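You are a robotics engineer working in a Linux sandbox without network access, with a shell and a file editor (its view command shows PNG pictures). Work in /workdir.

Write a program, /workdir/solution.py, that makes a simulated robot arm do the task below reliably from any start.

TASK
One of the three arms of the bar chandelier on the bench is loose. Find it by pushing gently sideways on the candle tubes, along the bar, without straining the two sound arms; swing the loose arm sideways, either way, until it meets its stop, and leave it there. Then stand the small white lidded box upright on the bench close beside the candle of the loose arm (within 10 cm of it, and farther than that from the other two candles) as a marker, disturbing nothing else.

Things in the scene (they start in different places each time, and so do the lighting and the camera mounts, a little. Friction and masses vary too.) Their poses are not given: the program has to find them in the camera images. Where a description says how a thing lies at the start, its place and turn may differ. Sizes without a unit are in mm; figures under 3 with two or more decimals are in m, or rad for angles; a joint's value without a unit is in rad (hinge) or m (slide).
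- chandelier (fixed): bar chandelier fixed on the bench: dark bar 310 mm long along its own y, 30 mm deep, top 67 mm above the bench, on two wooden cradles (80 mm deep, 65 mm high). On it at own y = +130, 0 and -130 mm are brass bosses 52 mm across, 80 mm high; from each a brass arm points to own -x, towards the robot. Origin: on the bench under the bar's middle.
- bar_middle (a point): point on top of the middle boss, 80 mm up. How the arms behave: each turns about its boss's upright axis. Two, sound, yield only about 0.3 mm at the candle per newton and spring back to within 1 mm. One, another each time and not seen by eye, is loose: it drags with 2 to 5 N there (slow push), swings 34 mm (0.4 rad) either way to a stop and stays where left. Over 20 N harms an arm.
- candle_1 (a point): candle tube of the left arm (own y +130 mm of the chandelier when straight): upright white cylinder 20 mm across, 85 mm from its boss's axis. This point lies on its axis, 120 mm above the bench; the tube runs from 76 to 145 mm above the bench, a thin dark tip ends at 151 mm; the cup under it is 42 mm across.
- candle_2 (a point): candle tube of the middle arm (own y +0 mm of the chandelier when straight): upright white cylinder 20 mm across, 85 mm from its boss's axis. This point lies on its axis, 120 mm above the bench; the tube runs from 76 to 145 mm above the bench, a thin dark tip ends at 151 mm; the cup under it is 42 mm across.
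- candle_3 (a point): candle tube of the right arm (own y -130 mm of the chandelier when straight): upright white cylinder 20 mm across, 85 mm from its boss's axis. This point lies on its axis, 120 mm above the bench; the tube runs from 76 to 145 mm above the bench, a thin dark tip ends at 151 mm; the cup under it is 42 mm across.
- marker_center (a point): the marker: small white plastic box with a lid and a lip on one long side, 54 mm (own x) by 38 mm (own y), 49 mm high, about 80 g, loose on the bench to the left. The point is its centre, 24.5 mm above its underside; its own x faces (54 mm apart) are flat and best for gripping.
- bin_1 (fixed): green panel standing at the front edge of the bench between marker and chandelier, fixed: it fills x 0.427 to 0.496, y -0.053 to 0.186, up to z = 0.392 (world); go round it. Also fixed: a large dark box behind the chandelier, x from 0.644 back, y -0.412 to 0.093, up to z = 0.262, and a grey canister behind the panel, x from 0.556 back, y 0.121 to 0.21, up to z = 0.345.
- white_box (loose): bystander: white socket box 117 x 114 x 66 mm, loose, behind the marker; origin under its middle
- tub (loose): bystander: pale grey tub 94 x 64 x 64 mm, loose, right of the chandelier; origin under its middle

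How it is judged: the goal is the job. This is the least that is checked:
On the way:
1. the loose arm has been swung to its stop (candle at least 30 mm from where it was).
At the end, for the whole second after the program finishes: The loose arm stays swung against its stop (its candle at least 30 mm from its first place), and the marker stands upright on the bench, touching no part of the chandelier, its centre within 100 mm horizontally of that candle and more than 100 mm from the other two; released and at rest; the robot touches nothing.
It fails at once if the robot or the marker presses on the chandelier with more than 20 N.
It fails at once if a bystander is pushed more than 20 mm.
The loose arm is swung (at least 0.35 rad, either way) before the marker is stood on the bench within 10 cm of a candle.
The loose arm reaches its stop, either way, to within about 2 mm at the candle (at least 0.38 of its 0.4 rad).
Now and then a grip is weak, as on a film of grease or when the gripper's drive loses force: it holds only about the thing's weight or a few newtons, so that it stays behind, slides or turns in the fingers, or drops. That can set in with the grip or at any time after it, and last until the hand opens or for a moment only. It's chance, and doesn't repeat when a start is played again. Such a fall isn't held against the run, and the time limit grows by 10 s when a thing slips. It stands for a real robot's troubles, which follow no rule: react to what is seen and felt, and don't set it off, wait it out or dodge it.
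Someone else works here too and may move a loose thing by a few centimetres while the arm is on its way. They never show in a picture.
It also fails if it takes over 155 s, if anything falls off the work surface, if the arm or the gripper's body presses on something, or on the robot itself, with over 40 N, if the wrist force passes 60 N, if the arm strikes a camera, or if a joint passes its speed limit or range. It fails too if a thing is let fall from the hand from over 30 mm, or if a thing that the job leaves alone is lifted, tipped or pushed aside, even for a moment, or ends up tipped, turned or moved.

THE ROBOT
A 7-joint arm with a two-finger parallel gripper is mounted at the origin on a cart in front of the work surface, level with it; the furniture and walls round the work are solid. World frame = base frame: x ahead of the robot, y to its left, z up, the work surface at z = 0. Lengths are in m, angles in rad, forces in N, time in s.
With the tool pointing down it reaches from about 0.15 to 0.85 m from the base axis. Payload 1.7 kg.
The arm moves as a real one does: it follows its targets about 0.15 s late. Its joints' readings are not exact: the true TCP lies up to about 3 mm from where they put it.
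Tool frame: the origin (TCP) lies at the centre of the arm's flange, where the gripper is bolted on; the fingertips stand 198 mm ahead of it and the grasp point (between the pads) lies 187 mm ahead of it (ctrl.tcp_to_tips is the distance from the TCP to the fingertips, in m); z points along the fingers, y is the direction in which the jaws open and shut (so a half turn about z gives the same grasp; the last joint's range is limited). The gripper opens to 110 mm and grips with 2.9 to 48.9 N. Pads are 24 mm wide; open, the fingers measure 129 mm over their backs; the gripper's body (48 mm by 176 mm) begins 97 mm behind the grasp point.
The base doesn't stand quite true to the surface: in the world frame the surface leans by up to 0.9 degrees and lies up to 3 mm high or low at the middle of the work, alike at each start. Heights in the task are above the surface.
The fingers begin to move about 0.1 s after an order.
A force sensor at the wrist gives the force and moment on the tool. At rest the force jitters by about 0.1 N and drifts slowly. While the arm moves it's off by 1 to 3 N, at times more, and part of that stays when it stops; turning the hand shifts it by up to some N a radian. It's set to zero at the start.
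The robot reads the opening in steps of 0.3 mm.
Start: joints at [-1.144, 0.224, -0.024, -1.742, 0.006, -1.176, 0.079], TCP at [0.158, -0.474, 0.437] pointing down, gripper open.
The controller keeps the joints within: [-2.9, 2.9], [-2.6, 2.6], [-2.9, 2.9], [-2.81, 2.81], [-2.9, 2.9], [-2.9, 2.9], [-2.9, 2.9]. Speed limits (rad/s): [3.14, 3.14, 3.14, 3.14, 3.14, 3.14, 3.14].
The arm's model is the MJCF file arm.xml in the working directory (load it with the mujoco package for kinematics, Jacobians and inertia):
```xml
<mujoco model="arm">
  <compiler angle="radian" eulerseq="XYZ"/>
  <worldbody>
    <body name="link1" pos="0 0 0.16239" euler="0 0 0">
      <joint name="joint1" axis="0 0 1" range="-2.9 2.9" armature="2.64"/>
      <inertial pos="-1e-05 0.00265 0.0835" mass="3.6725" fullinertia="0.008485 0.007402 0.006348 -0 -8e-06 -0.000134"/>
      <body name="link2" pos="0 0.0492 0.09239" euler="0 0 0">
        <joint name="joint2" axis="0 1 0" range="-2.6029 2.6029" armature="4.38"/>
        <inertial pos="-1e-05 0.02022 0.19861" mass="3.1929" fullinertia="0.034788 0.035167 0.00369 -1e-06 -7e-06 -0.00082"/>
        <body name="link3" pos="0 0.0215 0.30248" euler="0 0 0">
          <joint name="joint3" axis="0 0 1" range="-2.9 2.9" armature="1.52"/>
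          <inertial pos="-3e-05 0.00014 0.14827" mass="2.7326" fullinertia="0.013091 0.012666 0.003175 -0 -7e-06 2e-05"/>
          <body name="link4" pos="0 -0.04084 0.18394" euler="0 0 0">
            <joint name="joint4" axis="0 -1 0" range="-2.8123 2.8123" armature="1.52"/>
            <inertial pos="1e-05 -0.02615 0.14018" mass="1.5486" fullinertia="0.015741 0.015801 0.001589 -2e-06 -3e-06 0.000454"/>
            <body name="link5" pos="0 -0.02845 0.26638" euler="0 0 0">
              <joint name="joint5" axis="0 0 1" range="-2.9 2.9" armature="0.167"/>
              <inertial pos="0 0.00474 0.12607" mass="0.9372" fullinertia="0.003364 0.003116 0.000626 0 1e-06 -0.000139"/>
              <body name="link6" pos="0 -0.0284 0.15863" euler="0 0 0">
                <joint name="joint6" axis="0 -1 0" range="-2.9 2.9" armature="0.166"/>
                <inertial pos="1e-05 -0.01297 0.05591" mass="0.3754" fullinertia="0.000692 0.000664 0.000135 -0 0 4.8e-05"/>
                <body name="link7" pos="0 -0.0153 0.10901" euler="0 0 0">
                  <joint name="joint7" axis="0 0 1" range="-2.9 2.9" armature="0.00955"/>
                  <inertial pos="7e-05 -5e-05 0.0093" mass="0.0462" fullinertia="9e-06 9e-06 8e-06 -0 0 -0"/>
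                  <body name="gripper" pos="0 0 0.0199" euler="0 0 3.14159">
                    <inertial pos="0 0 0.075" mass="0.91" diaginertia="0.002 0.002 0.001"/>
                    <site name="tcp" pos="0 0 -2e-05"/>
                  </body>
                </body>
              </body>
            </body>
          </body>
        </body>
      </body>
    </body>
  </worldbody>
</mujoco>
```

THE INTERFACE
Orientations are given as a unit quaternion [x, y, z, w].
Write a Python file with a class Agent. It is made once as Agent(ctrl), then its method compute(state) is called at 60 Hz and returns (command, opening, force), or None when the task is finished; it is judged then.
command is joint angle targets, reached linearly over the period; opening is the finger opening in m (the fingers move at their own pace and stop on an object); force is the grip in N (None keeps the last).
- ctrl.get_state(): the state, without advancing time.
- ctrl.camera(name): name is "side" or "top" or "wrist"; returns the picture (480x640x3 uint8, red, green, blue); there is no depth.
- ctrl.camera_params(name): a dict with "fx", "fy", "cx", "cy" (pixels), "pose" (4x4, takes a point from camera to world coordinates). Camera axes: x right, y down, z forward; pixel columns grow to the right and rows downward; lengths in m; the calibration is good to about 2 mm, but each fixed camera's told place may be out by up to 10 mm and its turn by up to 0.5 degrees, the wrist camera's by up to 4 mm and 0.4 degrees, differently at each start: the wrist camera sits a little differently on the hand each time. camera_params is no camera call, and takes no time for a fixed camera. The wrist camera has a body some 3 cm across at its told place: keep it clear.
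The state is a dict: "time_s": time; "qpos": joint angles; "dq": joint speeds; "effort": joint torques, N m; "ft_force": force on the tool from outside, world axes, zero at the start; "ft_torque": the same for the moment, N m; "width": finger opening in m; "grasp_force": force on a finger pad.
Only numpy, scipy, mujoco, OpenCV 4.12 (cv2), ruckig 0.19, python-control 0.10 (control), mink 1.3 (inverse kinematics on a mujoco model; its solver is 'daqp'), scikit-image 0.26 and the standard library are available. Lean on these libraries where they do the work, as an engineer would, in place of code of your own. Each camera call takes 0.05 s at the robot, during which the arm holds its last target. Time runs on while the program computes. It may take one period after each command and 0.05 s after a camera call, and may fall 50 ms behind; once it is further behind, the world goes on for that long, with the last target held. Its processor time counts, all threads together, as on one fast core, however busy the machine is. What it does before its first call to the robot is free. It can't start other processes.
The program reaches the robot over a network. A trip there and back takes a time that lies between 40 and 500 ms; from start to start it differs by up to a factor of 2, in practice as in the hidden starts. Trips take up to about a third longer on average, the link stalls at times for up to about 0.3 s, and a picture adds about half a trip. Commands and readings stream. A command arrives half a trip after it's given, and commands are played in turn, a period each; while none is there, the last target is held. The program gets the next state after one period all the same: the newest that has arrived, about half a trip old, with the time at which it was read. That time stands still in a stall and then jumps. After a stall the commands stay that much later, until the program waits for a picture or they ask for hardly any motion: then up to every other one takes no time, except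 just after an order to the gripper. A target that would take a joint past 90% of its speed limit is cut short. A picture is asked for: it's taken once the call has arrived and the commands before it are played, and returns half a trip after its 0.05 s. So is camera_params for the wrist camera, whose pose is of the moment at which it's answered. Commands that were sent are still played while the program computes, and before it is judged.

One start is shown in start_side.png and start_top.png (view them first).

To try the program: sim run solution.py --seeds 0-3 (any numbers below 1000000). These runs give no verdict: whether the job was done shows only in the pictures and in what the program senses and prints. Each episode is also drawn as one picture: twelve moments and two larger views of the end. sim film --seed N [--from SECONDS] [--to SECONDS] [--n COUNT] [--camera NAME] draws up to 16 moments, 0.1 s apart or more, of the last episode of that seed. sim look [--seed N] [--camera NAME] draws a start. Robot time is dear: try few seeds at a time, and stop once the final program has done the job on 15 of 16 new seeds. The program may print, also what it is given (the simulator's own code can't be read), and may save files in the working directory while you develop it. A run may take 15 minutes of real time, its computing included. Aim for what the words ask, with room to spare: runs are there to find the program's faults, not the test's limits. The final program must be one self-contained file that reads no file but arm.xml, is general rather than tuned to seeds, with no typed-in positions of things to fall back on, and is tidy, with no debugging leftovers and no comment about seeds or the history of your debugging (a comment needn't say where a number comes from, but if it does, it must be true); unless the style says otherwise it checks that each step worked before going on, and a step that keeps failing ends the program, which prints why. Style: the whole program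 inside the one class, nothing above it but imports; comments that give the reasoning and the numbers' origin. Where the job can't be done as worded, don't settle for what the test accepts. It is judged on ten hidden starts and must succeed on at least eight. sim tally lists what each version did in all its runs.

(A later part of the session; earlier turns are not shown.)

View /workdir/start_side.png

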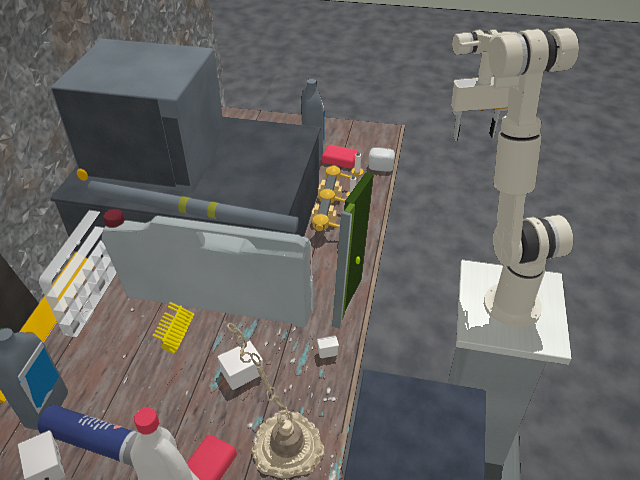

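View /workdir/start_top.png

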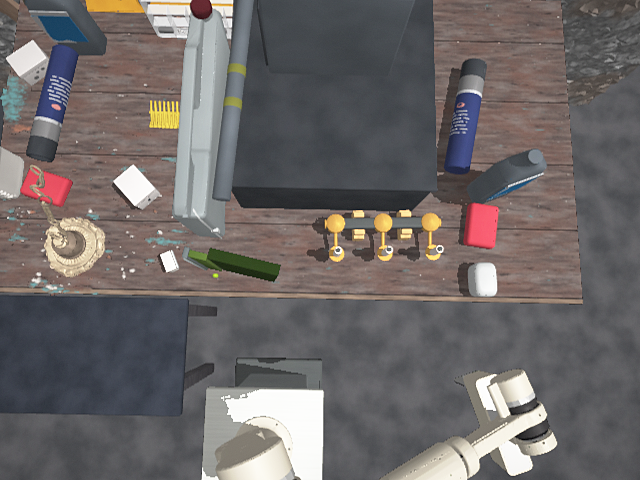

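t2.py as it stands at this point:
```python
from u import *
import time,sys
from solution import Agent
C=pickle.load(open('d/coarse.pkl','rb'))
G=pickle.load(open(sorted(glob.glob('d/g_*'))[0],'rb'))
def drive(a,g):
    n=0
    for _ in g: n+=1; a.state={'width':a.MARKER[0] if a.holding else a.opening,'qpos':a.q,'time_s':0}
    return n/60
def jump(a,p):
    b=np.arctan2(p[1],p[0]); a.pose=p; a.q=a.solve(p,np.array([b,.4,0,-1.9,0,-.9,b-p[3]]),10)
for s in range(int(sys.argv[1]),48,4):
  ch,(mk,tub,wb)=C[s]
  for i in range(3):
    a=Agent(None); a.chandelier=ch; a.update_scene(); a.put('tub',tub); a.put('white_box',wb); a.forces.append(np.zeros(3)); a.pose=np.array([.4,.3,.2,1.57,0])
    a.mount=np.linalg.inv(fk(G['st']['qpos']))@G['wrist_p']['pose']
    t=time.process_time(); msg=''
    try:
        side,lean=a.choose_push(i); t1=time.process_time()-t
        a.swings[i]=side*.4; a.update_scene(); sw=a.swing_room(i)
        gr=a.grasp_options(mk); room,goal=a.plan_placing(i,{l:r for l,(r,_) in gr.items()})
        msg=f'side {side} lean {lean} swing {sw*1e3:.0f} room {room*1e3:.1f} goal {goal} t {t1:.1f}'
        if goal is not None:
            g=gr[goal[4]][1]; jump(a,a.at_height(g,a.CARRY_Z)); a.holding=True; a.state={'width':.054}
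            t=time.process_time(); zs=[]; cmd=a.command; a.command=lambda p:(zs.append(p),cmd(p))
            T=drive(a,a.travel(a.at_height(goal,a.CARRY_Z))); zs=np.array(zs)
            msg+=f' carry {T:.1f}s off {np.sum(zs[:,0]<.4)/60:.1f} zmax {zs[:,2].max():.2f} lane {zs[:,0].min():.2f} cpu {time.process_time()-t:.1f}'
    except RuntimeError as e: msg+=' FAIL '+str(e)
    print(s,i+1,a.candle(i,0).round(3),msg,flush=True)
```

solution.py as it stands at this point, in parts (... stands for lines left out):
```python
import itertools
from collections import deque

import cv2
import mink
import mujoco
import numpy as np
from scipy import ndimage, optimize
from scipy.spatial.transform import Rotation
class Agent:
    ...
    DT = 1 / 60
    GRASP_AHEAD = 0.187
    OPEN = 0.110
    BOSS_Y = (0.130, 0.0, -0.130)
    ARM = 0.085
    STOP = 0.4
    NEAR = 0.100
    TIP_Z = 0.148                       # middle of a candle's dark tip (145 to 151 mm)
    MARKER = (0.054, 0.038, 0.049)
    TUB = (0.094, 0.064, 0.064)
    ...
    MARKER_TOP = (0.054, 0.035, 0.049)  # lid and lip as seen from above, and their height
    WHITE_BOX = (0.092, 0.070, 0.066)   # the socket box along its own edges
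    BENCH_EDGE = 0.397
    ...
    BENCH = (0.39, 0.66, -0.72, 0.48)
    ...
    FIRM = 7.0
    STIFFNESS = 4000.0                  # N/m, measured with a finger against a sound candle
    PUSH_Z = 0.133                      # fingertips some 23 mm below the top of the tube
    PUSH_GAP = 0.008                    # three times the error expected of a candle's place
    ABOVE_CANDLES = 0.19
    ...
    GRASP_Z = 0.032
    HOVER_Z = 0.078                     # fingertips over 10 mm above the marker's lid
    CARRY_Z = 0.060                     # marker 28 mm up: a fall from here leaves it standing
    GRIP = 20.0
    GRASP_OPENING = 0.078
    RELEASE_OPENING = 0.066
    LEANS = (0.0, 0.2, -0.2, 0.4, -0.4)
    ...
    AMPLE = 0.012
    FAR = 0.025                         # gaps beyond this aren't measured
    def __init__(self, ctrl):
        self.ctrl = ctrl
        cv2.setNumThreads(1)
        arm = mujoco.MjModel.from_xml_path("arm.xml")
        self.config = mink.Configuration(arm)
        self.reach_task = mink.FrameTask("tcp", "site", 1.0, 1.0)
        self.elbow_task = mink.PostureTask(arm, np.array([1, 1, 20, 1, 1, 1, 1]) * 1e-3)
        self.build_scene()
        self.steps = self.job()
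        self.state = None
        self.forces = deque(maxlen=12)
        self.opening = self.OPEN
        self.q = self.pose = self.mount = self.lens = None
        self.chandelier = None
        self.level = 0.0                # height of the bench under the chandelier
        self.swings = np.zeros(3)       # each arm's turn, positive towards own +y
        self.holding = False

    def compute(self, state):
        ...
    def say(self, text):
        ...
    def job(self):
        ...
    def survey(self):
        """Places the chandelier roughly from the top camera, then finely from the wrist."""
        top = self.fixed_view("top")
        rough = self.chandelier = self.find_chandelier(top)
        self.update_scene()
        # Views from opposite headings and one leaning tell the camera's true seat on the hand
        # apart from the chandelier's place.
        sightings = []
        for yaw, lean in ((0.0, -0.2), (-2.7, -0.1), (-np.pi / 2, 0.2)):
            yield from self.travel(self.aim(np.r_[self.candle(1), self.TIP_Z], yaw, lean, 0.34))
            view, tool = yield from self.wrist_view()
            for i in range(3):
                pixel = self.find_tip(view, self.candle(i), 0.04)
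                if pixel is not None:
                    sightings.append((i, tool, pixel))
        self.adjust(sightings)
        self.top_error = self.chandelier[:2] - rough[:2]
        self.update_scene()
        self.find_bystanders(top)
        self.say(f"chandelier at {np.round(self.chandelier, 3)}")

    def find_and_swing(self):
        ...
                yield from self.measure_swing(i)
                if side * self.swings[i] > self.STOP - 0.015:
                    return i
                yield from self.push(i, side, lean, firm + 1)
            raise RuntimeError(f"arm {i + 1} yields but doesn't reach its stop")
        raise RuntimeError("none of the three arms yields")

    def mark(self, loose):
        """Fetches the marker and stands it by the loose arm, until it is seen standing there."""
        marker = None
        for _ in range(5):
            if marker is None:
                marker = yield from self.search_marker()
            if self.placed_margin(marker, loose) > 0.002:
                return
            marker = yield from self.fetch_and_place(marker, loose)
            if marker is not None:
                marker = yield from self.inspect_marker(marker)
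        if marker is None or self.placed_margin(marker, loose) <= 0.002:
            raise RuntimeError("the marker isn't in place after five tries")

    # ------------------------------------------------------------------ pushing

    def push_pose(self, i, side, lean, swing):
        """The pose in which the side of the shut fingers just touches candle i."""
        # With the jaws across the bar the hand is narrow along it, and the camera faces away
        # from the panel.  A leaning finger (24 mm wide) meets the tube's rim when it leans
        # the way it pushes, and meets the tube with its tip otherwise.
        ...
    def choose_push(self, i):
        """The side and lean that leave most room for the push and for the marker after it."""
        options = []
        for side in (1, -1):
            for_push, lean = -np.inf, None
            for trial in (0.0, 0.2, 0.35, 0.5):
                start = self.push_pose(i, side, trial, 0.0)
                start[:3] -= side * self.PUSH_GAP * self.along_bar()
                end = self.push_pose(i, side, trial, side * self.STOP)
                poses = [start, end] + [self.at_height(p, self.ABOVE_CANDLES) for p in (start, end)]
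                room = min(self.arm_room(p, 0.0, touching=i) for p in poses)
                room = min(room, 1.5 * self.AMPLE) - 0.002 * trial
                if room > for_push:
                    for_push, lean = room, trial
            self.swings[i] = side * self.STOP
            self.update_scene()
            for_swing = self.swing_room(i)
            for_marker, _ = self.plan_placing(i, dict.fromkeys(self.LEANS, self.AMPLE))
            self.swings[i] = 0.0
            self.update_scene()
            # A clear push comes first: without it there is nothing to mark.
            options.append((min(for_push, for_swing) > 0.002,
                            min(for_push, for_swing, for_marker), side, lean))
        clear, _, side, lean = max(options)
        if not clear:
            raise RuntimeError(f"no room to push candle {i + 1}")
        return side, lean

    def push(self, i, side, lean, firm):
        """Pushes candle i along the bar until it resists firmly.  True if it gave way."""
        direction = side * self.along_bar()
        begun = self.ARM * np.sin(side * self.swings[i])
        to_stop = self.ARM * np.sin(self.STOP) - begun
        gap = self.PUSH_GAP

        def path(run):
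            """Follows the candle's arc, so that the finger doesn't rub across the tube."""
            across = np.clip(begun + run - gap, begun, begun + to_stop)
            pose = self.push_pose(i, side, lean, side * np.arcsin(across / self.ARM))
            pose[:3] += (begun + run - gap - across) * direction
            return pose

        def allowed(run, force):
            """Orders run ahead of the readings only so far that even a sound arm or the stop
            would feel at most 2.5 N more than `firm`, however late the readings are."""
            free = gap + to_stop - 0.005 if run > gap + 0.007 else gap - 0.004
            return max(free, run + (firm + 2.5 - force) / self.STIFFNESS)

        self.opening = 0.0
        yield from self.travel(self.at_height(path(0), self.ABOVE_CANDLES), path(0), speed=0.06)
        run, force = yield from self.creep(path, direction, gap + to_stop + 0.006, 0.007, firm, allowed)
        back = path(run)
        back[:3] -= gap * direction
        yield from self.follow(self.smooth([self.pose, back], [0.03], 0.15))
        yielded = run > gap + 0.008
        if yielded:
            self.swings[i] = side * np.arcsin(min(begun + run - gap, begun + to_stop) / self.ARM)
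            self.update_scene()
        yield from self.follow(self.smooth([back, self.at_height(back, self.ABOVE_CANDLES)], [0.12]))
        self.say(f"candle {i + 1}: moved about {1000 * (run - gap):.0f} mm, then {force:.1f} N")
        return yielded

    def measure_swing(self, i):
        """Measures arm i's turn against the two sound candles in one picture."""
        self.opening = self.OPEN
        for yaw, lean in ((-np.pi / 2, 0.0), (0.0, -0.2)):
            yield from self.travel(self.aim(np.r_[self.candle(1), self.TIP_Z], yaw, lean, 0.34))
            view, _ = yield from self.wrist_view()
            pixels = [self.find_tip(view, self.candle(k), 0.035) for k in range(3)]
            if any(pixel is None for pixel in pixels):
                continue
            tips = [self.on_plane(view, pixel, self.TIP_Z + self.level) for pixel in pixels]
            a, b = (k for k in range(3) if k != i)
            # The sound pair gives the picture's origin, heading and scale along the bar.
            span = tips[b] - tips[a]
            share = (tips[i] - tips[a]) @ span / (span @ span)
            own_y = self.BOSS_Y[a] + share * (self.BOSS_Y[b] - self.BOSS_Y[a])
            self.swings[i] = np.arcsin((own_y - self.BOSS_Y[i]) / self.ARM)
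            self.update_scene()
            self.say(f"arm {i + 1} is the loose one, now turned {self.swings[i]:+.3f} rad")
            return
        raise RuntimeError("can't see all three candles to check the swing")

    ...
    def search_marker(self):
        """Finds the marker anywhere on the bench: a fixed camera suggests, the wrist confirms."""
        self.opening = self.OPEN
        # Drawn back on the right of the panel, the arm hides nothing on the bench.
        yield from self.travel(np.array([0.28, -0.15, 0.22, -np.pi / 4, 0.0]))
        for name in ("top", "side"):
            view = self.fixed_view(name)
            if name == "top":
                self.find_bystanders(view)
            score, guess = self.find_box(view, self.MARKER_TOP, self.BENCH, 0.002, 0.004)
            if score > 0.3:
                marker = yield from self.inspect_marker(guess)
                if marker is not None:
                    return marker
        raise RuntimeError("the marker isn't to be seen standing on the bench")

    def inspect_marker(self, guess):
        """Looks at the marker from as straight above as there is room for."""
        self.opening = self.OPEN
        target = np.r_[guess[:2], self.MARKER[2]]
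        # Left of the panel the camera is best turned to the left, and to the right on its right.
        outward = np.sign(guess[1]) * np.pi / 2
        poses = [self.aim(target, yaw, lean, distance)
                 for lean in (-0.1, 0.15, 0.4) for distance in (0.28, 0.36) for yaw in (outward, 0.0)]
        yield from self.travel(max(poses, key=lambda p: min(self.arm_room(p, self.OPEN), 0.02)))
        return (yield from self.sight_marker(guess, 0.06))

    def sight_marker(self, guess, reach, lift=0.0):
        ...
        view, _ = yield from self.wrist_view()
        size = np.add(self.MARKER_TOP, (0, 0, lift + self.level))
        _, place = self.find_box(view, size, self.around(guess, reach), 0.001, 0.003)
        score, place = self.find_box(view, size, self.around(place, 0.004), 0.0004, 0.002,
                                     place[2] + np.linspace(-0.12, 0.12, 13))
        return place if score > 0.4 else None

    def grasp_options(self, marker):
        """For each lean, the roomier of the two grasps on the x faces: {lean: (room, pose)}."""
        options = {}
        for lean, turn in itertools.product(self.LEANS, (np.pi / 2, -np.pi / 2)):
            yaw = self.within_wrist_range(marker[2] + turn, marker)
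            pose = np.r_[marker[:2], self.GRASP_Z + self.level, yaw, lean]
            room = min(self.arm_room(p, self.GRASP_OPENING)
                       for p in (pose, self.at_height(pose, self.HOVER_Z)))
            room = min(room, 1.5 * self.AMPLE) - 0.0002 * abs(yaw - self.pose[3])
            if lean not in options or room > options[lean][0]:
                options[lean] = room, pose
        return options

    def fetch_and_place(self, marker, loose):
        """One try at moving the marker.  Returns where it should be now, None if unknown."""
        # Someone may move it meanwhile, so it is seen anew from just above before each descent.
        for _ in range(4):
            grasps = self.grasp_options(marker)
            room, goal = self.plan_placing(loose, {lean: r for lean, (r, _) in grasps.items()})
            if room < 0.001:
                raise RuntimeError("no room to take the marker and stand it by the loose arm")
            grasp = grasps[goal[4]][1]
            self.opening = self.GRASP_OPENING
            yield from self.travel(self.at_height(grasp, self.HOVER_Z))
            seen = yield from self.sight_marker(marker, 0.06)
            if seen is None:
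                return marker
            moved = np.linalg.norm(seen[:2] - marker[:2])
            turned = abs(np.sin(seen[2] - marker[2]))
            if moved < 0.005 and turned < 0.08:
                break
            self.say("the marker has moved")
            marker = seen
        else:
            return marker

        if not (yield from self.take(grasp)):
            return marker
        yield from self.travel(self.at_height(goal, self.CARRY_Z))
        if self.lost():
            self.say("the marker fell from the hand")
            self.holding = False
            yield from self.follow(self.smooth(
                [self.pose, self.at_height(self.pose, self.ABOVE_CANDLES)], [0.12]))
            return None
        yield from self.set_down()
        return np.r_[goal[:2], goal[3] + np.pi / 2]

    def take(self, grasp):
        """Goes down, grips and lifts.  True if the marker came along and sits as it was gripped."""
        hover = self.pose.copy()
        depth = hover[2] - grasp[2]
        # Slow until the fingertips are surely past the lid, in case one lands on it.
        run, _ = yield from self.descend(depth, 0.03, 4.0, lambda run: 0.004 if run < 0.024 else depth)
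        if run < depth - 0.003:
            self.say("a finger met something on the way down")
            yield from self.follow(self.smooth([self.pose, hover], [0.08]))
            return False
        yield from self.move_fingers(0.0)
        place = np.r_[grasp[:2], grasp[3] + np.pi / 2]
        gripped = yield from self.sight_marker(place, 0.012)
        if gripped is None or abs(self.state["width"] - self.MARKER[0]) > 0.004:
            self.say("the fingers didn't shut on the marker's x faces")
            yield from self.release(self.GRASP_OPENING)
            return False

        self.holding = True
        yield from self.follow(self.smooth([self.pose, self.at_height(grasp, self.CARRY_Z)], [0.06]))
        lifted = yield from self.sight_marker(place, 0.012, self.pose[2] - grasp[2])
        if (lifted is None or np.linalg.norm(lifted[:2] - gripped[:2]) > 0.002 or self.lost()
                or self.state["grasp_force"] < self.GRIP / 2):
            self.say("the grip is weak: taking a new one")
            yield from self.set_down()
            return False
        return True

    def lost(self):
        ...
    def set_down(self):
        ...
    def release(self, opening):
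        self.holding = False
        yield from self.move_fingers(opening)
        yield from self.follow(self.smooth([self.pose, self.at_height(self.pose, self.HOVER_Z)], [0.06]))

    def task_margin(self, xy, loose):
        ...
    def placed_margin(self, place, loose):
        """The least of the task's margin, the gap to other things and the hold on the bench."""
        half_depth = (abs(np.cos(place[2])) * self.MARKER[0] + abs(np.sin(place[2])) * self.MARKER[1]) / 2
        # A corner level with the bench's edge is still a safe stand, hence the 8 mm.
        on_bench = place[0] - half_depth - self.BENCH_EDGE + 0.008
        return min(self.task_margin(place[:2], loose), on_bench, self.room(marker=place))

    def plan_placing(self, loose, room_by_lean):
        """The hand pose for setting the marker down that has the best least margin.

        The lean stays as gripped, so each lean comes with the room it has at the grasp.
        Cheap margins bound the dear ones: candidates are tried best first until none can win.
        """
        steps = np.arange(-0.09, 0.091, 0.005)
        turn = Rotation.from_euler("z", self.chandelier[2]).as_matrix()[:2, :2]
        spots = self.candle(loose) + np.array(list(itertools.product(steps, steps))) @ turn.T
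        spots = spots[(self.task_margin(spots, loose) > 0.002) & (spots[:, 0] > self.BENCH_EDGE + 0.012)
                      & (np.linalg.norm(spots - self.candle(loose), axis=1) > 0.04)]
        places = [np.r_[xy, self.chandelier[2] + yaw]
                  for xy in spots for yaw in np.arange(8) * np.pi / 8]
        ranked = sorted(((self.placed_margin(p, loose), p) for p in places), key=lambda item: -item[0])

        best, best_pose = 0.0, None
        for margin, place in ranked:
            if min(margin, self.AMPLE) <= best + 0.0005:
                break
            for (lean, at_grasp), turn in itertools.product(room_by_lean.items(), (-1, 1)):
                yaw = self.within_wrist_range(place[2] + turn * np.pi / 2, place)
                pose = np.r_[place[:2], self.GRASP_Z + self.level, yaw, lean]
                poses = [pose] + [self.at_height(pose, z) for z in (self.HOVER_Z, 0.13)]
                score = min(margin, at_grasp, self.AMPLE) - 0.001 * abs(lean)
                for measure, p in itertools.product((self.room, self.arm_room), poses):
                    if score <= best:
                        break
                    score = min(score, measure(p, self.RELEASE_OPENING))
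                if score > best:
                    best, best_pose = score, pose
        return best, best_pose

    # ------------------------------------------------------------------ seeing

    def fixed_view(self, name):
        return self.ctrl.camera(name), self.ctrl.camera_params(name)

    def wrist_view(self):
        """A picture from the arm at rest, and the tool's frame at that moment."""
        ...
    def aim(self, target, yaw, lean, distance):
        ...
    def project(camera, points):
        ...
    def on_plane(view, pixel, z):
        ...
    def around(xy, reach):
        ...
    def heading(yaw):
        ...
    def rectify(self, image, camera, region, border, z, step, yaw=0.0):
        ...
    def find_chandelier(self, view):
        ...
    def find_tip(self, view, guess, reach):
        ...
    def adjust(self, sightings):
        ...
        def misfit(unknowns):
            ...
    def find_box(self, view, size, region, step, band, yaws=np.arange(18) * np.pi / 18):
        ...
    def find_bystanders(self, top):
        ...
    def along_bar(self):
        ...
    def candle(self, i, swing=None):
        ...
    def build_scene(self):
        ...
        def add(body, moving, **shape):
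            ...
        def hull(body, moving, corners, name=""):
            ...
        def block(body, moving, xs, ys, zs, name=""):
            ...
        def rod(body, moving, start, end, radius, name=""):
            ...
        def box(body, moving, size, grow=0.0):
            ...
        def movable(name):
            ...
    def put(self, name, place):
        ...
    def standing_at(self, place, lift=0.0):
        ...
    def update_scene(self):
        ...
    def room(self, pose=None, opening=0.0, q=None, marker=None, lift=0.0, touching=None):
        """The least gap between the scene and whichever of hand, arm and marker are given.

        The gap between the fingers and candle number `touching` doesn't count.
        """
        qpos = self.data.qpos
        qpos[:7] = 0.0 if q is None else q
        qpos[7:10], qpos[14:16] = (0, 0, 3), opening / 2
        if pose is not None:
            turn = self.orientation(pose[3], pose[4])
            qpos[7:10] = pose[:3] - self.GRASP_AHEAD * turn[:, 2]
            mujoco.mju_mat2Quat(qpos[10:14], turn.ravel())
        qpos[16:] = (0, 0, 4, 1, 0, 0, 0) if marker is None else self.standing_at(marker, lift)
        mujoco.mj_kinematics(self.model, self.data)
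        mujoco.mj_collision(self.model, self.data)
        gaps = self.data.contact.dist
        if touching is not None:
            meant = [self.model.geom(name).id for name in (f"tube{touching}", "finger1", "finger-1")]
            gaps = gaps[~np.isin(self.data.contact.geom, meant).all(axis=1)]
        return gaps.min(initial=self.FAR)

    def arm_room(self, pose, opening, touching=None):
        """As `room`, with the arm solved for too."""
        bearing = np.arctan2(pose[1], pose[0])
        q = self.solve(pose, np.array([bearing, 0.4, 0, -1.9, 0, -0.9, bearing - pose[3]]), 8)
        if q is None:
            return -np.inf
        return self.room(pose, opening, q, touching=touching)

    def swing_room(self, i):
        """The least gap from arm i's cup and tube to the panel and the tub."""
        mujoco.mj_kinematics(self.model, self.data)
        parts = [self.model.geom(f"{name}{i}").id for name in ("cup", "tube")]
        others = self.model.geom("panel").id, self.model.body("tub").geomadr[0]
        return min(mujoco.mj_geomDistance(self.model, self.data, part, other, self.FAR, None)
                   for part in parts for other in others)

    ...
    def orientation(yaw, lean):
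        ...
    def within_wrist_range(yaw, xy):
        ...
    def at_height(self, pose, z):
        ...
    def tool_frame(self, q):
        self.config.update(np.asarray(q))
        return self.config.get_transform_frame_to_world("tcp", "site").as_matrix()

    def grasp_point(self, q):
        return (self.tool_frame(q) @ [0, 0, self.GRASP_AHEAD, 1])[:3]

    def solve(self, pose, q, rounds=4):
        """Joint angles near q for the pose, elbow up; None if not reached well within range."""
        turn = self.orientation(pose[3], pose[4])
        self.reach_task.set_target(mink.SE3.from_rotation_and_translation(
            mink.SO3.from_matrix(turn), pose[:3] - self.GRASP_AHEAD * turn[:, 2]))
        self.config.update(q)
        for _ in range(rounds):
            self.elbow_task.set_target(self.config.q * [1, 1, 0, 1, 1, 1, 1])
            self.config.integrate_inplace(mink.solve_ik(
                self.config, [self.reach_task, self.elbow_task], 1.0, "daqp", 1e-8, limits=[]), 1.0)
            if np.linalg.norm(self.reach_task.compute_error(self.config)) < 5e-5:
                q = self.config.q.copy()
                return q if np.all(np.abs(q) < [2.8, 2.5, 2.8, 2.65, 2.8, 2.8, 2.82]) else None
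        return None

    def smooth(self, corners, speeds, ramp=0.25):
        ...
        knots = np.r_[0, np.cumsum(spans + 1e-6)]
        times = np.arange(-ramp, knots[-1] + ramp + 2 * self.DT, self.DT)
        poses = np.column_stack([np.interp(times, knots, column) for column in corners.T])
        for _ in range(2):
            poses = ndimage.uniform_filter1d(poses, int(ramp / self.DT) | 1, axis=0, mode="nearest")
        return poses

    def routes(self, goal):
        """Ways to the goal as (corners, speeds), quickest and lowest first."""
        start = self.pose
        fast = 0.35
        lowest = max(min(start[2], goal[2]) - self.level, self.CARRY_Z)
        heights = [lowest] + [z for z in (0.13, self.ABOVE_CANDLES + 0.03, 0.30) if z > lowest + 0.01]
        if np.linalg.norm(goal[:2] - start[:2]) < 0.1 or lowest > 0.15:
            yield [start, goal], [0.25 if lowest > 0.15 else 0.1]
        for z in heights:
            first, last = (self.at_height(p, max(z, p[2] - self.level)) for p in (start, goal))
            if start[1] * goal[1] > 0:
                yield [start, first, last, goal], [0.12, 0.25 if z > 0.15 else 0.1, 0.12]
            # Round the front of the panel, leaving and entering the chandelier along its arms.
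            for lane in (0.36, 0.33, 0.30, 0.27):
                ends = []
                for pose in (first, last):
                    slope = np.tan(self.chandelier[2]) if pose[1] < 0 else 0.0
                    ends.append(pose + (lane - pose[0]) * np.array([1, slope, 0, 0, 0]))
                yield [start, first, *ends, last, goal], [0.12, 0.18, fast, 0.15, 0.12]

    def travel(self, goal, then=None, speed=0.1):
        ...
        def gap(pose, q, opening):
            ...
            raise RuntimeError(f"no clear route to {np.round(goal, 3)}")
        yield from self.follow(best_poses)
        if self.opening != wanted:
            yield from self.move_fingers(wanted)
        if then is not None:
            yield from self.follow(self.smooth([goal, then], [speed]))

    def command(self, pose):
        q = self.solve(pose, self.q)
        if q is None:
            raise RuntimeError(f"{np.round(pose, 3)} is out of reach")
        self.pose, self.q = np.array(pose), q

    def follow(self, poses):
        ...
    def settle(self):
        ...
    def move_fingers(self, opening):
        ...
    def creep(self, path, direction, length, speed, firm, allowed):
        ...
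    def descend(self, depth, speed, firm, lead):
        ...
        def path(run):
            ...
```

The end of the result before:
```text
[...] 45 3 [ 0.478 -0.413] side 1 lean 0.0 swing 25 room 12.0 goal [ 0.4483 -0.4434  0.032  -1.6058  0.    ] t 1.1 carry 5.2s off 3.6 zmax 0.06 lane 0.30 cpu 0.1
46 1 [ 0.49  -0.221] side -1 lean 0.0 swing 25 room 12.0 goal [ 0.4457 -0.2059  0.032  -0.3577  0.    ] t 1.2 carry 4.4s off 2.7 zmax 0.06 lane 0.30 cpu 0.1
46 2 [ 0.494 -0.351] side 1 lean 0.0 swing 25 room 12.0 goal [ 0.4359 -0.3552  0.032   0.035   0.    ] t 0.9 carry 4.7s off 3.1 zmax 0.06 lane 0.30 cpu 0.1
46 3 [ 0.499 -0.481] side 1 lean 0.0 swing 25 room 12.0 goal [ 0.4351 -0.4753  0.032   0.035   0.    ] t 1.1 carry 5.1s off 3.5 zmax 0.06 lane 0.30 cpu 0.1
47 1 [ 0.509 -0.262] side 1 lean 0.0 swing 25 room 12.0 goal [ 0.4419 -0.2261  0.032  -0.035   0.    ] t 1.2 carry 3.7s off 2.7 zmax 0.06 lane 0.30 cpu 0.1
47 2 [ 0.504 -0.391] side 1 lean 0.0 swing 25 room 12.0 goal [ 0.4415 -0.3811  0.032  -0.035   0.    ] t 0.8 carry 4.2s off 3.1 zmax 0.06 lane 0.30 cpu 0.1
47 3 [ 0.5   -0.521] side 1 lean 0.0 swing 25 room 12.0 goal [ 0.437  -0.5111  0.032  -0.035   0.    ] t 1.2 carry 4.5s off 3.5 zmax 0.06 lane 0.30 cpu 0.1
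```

```bash
cd /workdir; python - <<'E'
s=open('solution.py').read()
def R(a,b):
    global s
    assert s.count(a)==1,a
    s=s.replace(a,b)
def between(a,b,new):
    global s
    i=s.index(a); j=s.index(b,i); s=s[:i]+new+s[j:]
R("import itertools\n","import heapq\nimport itertools\n")
between("    def plan_placing","    # ------------------------------------------------------------------ seeing",'''    def plan_placing(self, loose, grasps=None):
        """The best hand pose for setting the marker down, as (score, pose, grasp).

        The score is the least of all margins, less a little for whatever lengthens the carry.
        The lean stays as gripped, so grasp and pose are chosen together; without `grasps`
        any grasp is taken to be possible.  Each check can only lower a score, so only the
        candidate in the lead gets its next, dearer check.
        """
        steps = np.arange(-0.09, 0.091, 0.005)
        axes = self.heading(self.chandelier[2])
        spots = self.candle(loose) + np.array(list(itertools.product(steps, steps))) @ axes
        spots = spots[(self.task_margin(spots, loose) > 0.002) & (spots[:, 0] > self.BENCH_EDGE + 0.012)
                      & (np.linalg.norm(spots - self.candle(loose), axis=1) > 0.04)]
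        choices = grasps or [(self.AMPLE, np.array([0, 0, 0, 0, lean])) for lean in self.LEANS]

        queue, order = [], itertools.count()
        for xy, turn in itertools.product(spots, np.arange(8) * np.pi / 8):
            margin = self.placed_margin(np.r_[xy, self.chandelier[2] + turn], loose)
            if margin < 0.002:
                continue
            for flip in (-np.pi / 2, np.pi / 2):
                yaw = self.within_wrist_range(self.chandelier[2] + turn + flip, xy)
                for at_grasp, grasp in choices:
                    cost = 0.002 * abs(grasp[4]) + 0.0005 * abs(yaw - grasp[3]) - 0.05 * margin
                    pose = (*xy, self.GRASP_Z + self.level, yaw, grasp[4])
                    queue.append((cost - min(margin, at_grasp, self.AMPLE), next(order), 0, cost, pose, grasp))
        heapq.heapify(queue)

        def access(measure, pose):
            """Room at the pose and on the way in: low from the front, or else from above."""
            there = min(measure(p, self.RELEASE_OPENING) for p in (pose, self.at_height(pose, self.HOVER_Z)))
            if there < 0.002:
                return there
            front = min(measure(self.at_height(pose - np.r_[back * axes[0], 0, 0, 0], self.CARRY_Z), self.MARKER[0])
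                        for back in (0.035, 0.07))
            if front >= min(there, self.AMPLE):
                return there
            above = min(self.AMPLE, *(measure(self.at_height(pose, z), self.MARKER[0]) for z in (0.13, 0.2)))
            return min(there, max(front, above - 0.003))

        routes_left = 8
        while queue and routes_left:
            rank, _, stage, cost, pose, grasp = heapq.heappop(queue)
            pose = np.array(pose)
            if stage < 2:
                room = access((self.room, self.arm_room)[stage], pose)
                if room > 0.002:
                    heapq.heappush(queue, (max(rank, cost - room), next(order), stage + 1, cost, pose, grasp))
            elif not grasps or self.route(*(self.at_height(p, self.CARRY_Z) for p in (grasp, pose)),
                                          self.MARKER[0], True) is not None:
                return -rank, pose, grasp
            else:
                routes_left -= 1
                # Its neighbours, held the same way, would be blocked too.
                queue = [c for c in queue if c[5] is not grasp or abs(c[4][3] - pose[3]) > 0.1]
                heapq.heapify(queue)
        return 0.0, None, None

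''')
between("    def grasp_options","    def fetch_and_place",'''    def grasp_options(self, marker):
        """The grasps on the marker's x faces that there is room for, as (room, pose)."""
        options = []
        for lean, flip in itertools.product(self.LEANS, (np.pi / 2, -np.pi / 2)):
            yaw = self.within_wrist_range(marker[2] + flip, marker)
            pose = np.r_[marker[:2], self.GRASP_Z + self.level, yaw, lean]
            room = min(self.arm_room(p, self.GRASP_OPENING)
                       for p in (pose, self.at_height(pose, self.HOVER_Z)))
            if room > 0.002:
                options.append((room, pose))
        if not options:
            raise RuntimeError("no room to grip the marker")
        return options

''')
between("            grasps = self.grasp_options","            self.opening = self.GRASP_OPENING",'''            _, goal, grasp = self.plan_placing(loose, self.grasp_options(marker))
            if goal is None:
                raise RuntimeError("no room to stand the marker by the loose arm")
''')
R("for_marker, _ = self.plan_placing(i, dict.fromkeys(self.LEANS, self.AMPLE))","for_marker = self.plan_placing(i)[0]")
R('''        # A corner level with the bench's edge is still a safe stand, hence the 8 mm.
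        on_bench = place[0] - half_depth - self.BENCH_EDGE + 0.008
''','''        # It still stands firm with four fifths of its depth on the bench.
        on_bench = place[0] - 0.6 * half_depth - self.BENCH_EDGE
''')
between("    def mark(self","    # ------------------------------------------------------------------ pushing",'''    def mark(self, loose):
        """Fetches the marker and stands it by the loose arm, until it is seen standing there."""
        marker = yield from self.search_marker()
        for _ in range(5):
            guess = yield from self.fetch_and_place(marker, loose)
            marker = None if guess is None else (yield from self.inspect_marker(guess))
            if marker is None:
                marker = yield from self.search_marker()
            margin = self.placed_margin(marker, loose)
            if margin > 0.001:
                self.say(f"the marker stands by candle {loose + 1} with {1000 * margin:.0f} mm to spare")
                return
        raise RuntimeError("the marker isn't in place after five tries")

''')
between("    def routes(self","    def command(self",'''    def ways(self, start, goal):
        """Ways from start to goal as (corners, speeds), quickest and lowest first."""
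        lowest = max(min(start[2], goal[2]) - self.level, self.CARRY_Z)
        heights = [lowest] + [z for z in (0.13, self.ABOVE_CANDLES + 0.03, 0.30) if z > lowest + 0.01]
        if np.linalg.norm(goal[:2] - start[:2]) < 0.1 or lowest > 0.15:
            yield [start, goal], [0.25 if lowest > 0.15 else 0.12]
        for z in heights:
            first, last = (self.at_height(p, max(z, p[2] - self.level)) for p in (start, goal))
            if start[1] * goal[1] > 0:
                yield [start, first, last, goal], [0.15, 0.25 if z > 0.15 else 0.12, 0.15]
            # Round the front of the panel, leaving and entering the chandelier along its arms.
            for lane, turn in itertools.product((0.35, 0.32, 0.29, 0.26), ("during", "after", "before")):
                out, back = (p + (lane - p[0]) * np.array([1, np.tan(self.chandelier[2]) * (p[1] < 0), 0, 0, 0])
                             for p in (first, last))
                middle = {"during": (out + back) / 2, "after": np.r_[back[:3], out[3:]],
                          "before": np.r_[out[:3], back[3:]]}[turn]
                if turn == "during" or abs(goal[3] - start[3]) > 0.5:
                    yield [start, first, out, middle, back, last, goal], [0.15, 0.25, 0.45, 0.45, 0.18, 0.15]

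    def route(self, start, goal, opening, holding):
        """The poses along the first way that is amply clear, else the clearest; None if all are blocked."""
        def gap(pose, q):
            if q is None:
                return -np.inf
            marker = np.r_[pose[:2], pose[3] + np.pi / 2] if holding else None
            return self.room(pose, opening, q, marker, pose[2] - self.level - self.GRASP_Z)

        ends = [(pose, gap(pose, self.solve(pose))) for pose in (start, goal)]
        best, best_poses = -np.inf, None
        for corners, speeds in self.ways(start, goal):
            poses = self.smooth(corners, speeds)
            spare, q = np.inf, None
            for pose in poses[::4]:
                q = self.solve(pose, q)
                # 20 mm is asked for on the way; near an end, where the hand is slow, a little
                # less than that end has itself.
                need = min([0.02] + [min(has - 0.002, 0.01) for end, has in ends
                                     if np.linalg.norm(pose[:2] - end[:2]) < 0.1])
                have = gap(pose, q)
                spare = min(spare, have - need if have > min(need, need / 2) else -np.inf)
                if spare <= best:
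                    break
            if spare > best:
                best, best_poses = spare, poses
            if best >= 0:
                break
        return best_poses

    def travel(self, goal, opening):
        """Goes to the goal by a clear route, and has the fingers at `opening` there."""
        # They move on the way, unless the hand starts close to something.
        early = self.holding or self.room(self.pose, opening) >= self.AMPLE
        width = max(self.state["width"], opening) if early else self.state["width"]
        poses = self.route(self.pose, goal, width, self.holding)
        if poses is None:
            raise RuntimeError(f"no clear route to {np.round(goal, 3)}")
        if early:
            self.opening = opening
        yield from self.follow(poses)
        if not early:
            yield from self.move_fingers(opening)

    def slide(self, goal, speed):
        yield from self.follow(self.smooth([self.pose, goal], [speed], 0.2))

''')
between("    def solve(self","        turn = self.orientation(pose[3], pose[4])\n        self.reach",'''    def solve(self, pose, q=None):
        """Joint angles for the pose, elbow up and near q; None if not reached well within range."""
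        if q is None:
            bearing = np.arctan2(pose[1], pose[0])
            q = np.array([bearing, 0.4, 0, -1.9, 0, -0.9, bearing - pose[3]])
''')
R("for _ in range(rounds):","for _ in range(8):")
between("        bearing = np.arctan2(pose[1], pose[0])\n        q = self.solve(pose, np.array","    def swing_room",'''        q = self.solve(pose)
        return -np.inf if q is None else self.room(pose, opening, q, touching=touching)

''')
R("yield from self.travel(self.aim(np.r_[self.candle(1), self.TIP_Z], yaw, lean, 0.34))\n            view, tool","yield from self.travel(self.aim(np.r_[self.candle(1), self.TIP_Z], yaw, lean, 0.34), self.OPEN)\n            view, tool")
R("yaw, lean, 0.34))\n            view, _","yaw, lean, 0.34), self.OPEN)\n            view, _")
s=s.replace('''"""\n        self.opening = self.OPEN\n''','"""\n')
R('''        self.opening = 0.0
        yield from self.travel(self.at_height(path(0), self.ABOVE_CANDLES), path(0), speed=0.06)
''','''        yield from self.travel(self.at_height(path(0), self.ABOVE_CANDLES), 0.0)
        yield from self.move_fingers(0.0)
        yield from self.slide(path(0), 0.08)
''')
R("yield from self.follow(self.smooth([self.pose, back], [0.03], 0.15))","yield from self.slide(back, 0.04)")
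R("yield from self.follow(self.smooth([back, self.at_height(back, self.ABOVE_CANDLES)], [0.12]))","yield from self.slide(self.at_height(back, self.ABOVE_CANDLES), 0.12)")
R("-np.pi / 4, 0.0]))","-np.pi / 4, 0.0]), self.OPEN)")
R('''        yield from self.travel(max(poses, key=lambda p: min(self.arm_room(p, self.OPEN), 0.02)))''','''        yield from self.travel(max(poses, key=lambda p: min(self.arm_room(p, self.OPEN), 0.02)), self.OPEN)''')
R('''            self.opening = self.GRASP_OPENING
            yield from self.travel(self.at_height(grasp, self.HOVER_Z))''','''            yield from self.travel(self.at_height(grasp, self.HOVER_Z), self.GRASP_OPENING)''')
R("self.travel(self.at_height(goal, self.CARRY_Z))","self.travel(self.at_height(goal, self.CARRY_Z), 0.0)")
R('''self.follow(self.smooth(
                [self.pose, self.at_height(self.pose, self.ABOVE_CANDLES)], [0.12]))''',"self.slide(self.at_height(self.pose, self.pose[2] + 0.02), 0.12)")
R("self.follow(self.smooth([self.pose, hover], [0.08]))","self.slide(hover, 0.08)")
R("self.follow(self.smooth([self.pose, self.at_height(grasp, self.CARRY_Z)], [0.06]))","self.slide(self.at_height(grasp, self.CARRY_Z), 0.06)")
R("self.follow(self.smooth([self.pose, self.at_height(self.pose, self.HOVER_Z)], [0.06]))","self.slide(self.at_height(self.pose, self.HOVER_Z), 0.06)")
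open('solution.py','w').write(s)
t=open('t2.py').read()
t=t.replace("room,goal=a.plan_placing(i,{l:r for l,(r,_) in gr.items()})","t=time.process_time(); room,goal,g=a.plan_placing(i,gr); t2=time.process_time()-t").replace("g=gr[goal[4]][1]; ","").replace(",10)",")").replace("a.CARRY_Z))); zs","a.CARRY_Z),0)); zs").replace("t {t1:.1f}","t {t1:.1f} {t2:.1f}").replace("msg+=f' carry","msg+=f' gyaw {g[3]:.1f} carry")
open('t2.py','w').write(t)
E
export OMP_NUM_THREADS=1; for k in 0 1 2 3; do python t2.py $k > d/t2_$k.txt 2>&1 & done; wait; cat d/t2_*.txt | sort -n | grep -v 'room 1[1-3].*off [23].. zmax 0.06'
```

```text
4 3 [ 0.401 -0.47 ] side -1 lean 0.0 swing 25 room 12.5 goal [ 0.4313 -0.5636  0.032   1.3258  0.    ] t 0.6 0.4 gyaw 1.0 carry 5.0s off 3.1 zmax 0.13 lane 0.29 cpu 0.2
7 1 [ 0.456 -0.083] side 1 lean 0.2 swing 4 room 10.9 goal [ 0.4256 -0.0964  0.032   0.2877 -0.4   ] t 1.8 1.1 gyaw -1.6 carry 3.7s off 1.7 zmax 0.13 lane 0.35 cpu 0.2
10 1 [ 0.523 -0.152] side -1 lean 0.0 swing 25 room 12.7 goal [ 0.5109 -0.1146  0.032   1.9285 -0.2   ] t 1.9 1.5 gyaw 1.6 carry 7.4s off 2.4 zmax 0.30 lane 0.26 cpu 0.4
11 1 [ 0.451 -0.155] side 1 lean 0.0 swing 25 room 10.5 goal [ 0.4319 -0.1705  0.032  -2.0335  0.2   ] t 2.1 1.6 gyaw 1.6 carry 5.4s off 4.4 zmax 0.06 lane 0.29 cpu 0.2
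16 1 [ 0.463 -0.116] side -1 lean 0.2 swing 25 room 11.5 goal [ 0.4268 -0.0882  0.032   0.105  -0.4   ] t 1.5 1.0 gyaw 1.2 carry 2.9s off 1.8 zmax 0.06 lane 0.32 cpu 0.1
16 3 [ 0.491 -0.375] side -1 lean 0.0 swing 25 room 13.2 goal [ 0.4567 -0.4672  0.032  -1.8585  0.    ] t 1.4 1.4 gyaw -1.9 carry 7.1s off 2.6 zmax 0.30 lane 0.32 cpu 0.3
19 1 [ 0.498 -0.21 ] side 1 lean 0.0 swing 25 room 5.1 goal [ 0.4536 -0.222   0.032  -0.8904 -0.4   ] t 1.5 1.4 gyaw -1.9 carry 5.9s off 2.5 zmax 0.22 lane 0.32 cpu 0.4
19 2 [ 0.485 -0.339] side -1 lean 0.0 swing 25 room 5.5 goal [ 0.4386 -0.3171  0.032  -2.0685 -0.4   ] t 0.6 0.4 gyaw -1.9 carry 6.7s off 2.3 zmax 0.30 lane 0.29 cpu 0.2
19 3 [ 0.471 -0.468] side 1 lean 0.0 swing 25 room 5.0 goal [ 0.4447 -0.4976  0.032  -0.4977 -0.4   ] t 1.1 0.7 gyaw -1.9 carry 5.2s off 3.0 zmax 0.13 lane 0.35 cpu 0.2
21 1 [ 0.46  -0.061]  FAIL no room to push candle 1
22 1 [ 0.482 -0.06 ] side 1 lean 0.35 swing 5 room 11.1 goal [ 0.4287 -0.0869  0.032   0.3927 -0.4   ] t 1.7 1.9 gyaw -1.4 carry 3.8s off 1.7 zmax 0.13 lane 0.35 cpu 0.3
23 1 [ 0.437 -0.065]  FAIL no room to push candle 1
26 1 [ 0.394 -0.1  ] side 1 lean 0.2 swing 25 room 0.0 goal None t 1.1 0.5
26 2 [ 0.394 -0.23 ] side 1 lean 0.0 swing 25 room 0.0 goal None t 0.6 0.3
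27 1 [ 0.512 -0.126] side -1 lean 0.0 swing 25 room 12.4 goal [ 0.4446 -0.1469  0.032   0.8204 -0.2   ] t 2.3 1.1 gyaw 1.4 carry 3.0s off 1.8 zmax 0.06 lane 0.32 cpu 0.1
29 2 [ 0.415 -0.367] side -1 lean 0.0 swing 25 room 10.2 goal [ 0.4278 -0.3537  0.032   1.1858  0.    ] t 0.5 0.2 gyaw 1.7 carry 3.2s off 2.3 zmax 0.06 lane 0.29 cpu 0.1
29 3 [ 0.366 -0.487] side -1 lean 0.0 swing 25 room 9.4 goal [ 0.4277 -0.5803  0.032   1.5785  0.    ] t 0.3 0.3 gyaw 1.7 carry 5.8s off 2.8 zmax 0.22 lane 0.29 cpu 0.2
31 1 [ 0.449 -0.176] side -1 lean 0.0 swing 25 room 11.7 goal [ 0.4413 -0.1299  0.032   0.105  -0.4   ] t 1.3 0.5 gyaw -0.9 carry 3.5s off 1.3 zmax 0.13 lane 0.35 cpu 0.2
31 3 [ 0.477 -0.435] side 1 lean 0.0 swing 25 room 12.0 goal [ 0.4365 -0.4661  0.032  -0.2877 -0.4   ] t 1.4 0.8 gyaw -0.9 carry 4.2s off 2.1 zmax 0.13 lane 0.35 cpu 0.3
33 1 [ 0.396 -0.107] side 1 lean 0.0 swing 25 room 0.0 goal None t 0.9 1.9
33 2 [ 0.392 -0.237] side 1 lean 0.0 swing 25 room 0.0 goal None t 0.4 0.2
35 3 [ 0.47  -0.375] side -1 lean 0.0 swing 25 room 13.2 goal [ 0.5078 -0.4749  0.032  -1.0731  0.    ] t 1.1 0.8 gyaw -1.2 carry 5.5s off 3.0 zmax 0.13 lane 0.29 cpu 0.2
38 2 [ 0.423 -0.337] side -1 lean 0.0 swing 25 room 10.3 goal [ 0.4272 -0.3211  0.032  -1.7458  0.    ] t 0.5 0.3 gyaw -1.4 carry 3.3s off 2.5 zmax 0.06 lane 0.29 cpu 0.1
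41 1 [ 0.483 -0.145] side 1 lean 0.0 swing 25 room 12.7 goal [ 0.4402 -0.1639  0.032   1.2131 -0.2   ] t 2.0 1.3 gyaw 1.2 carry 3.0s off 1.9 zmax 0.06 lane 0.32 cpu 0.1
42 1 [ 0.479 -0.215] side 1 lean 0.0 swing 25 room 0.0 goal None t 1.3 3.2
42 2 [ 0.456 -0.343] side 1 lean 0.0 swing 25 room 0.0 goal None t 0.4 1.8
42 3 [ 0.433 -0.471] side 1 lean 0.0 swing 25 room 7.2 goal [ 0.4313 -0.4933  0.032   1.0031 -0.2   ] t 0.7 1.3 gyaw 1.0 carry 5.1s off 2.8 zmax 0.13 lane 0.32 cpu 0.2
44 1 [ 0.505 -0.137] side 1 lean 0.0 swing 25 room 11.6 goal [ 0.4438 -0.1206  0.032   0.2527 -0.4   ] t 1.9 2.1 gyaw -1.4 carry 3.8s off 1.6 zmax 0.13 lane 0.35 cpu 0.3
```

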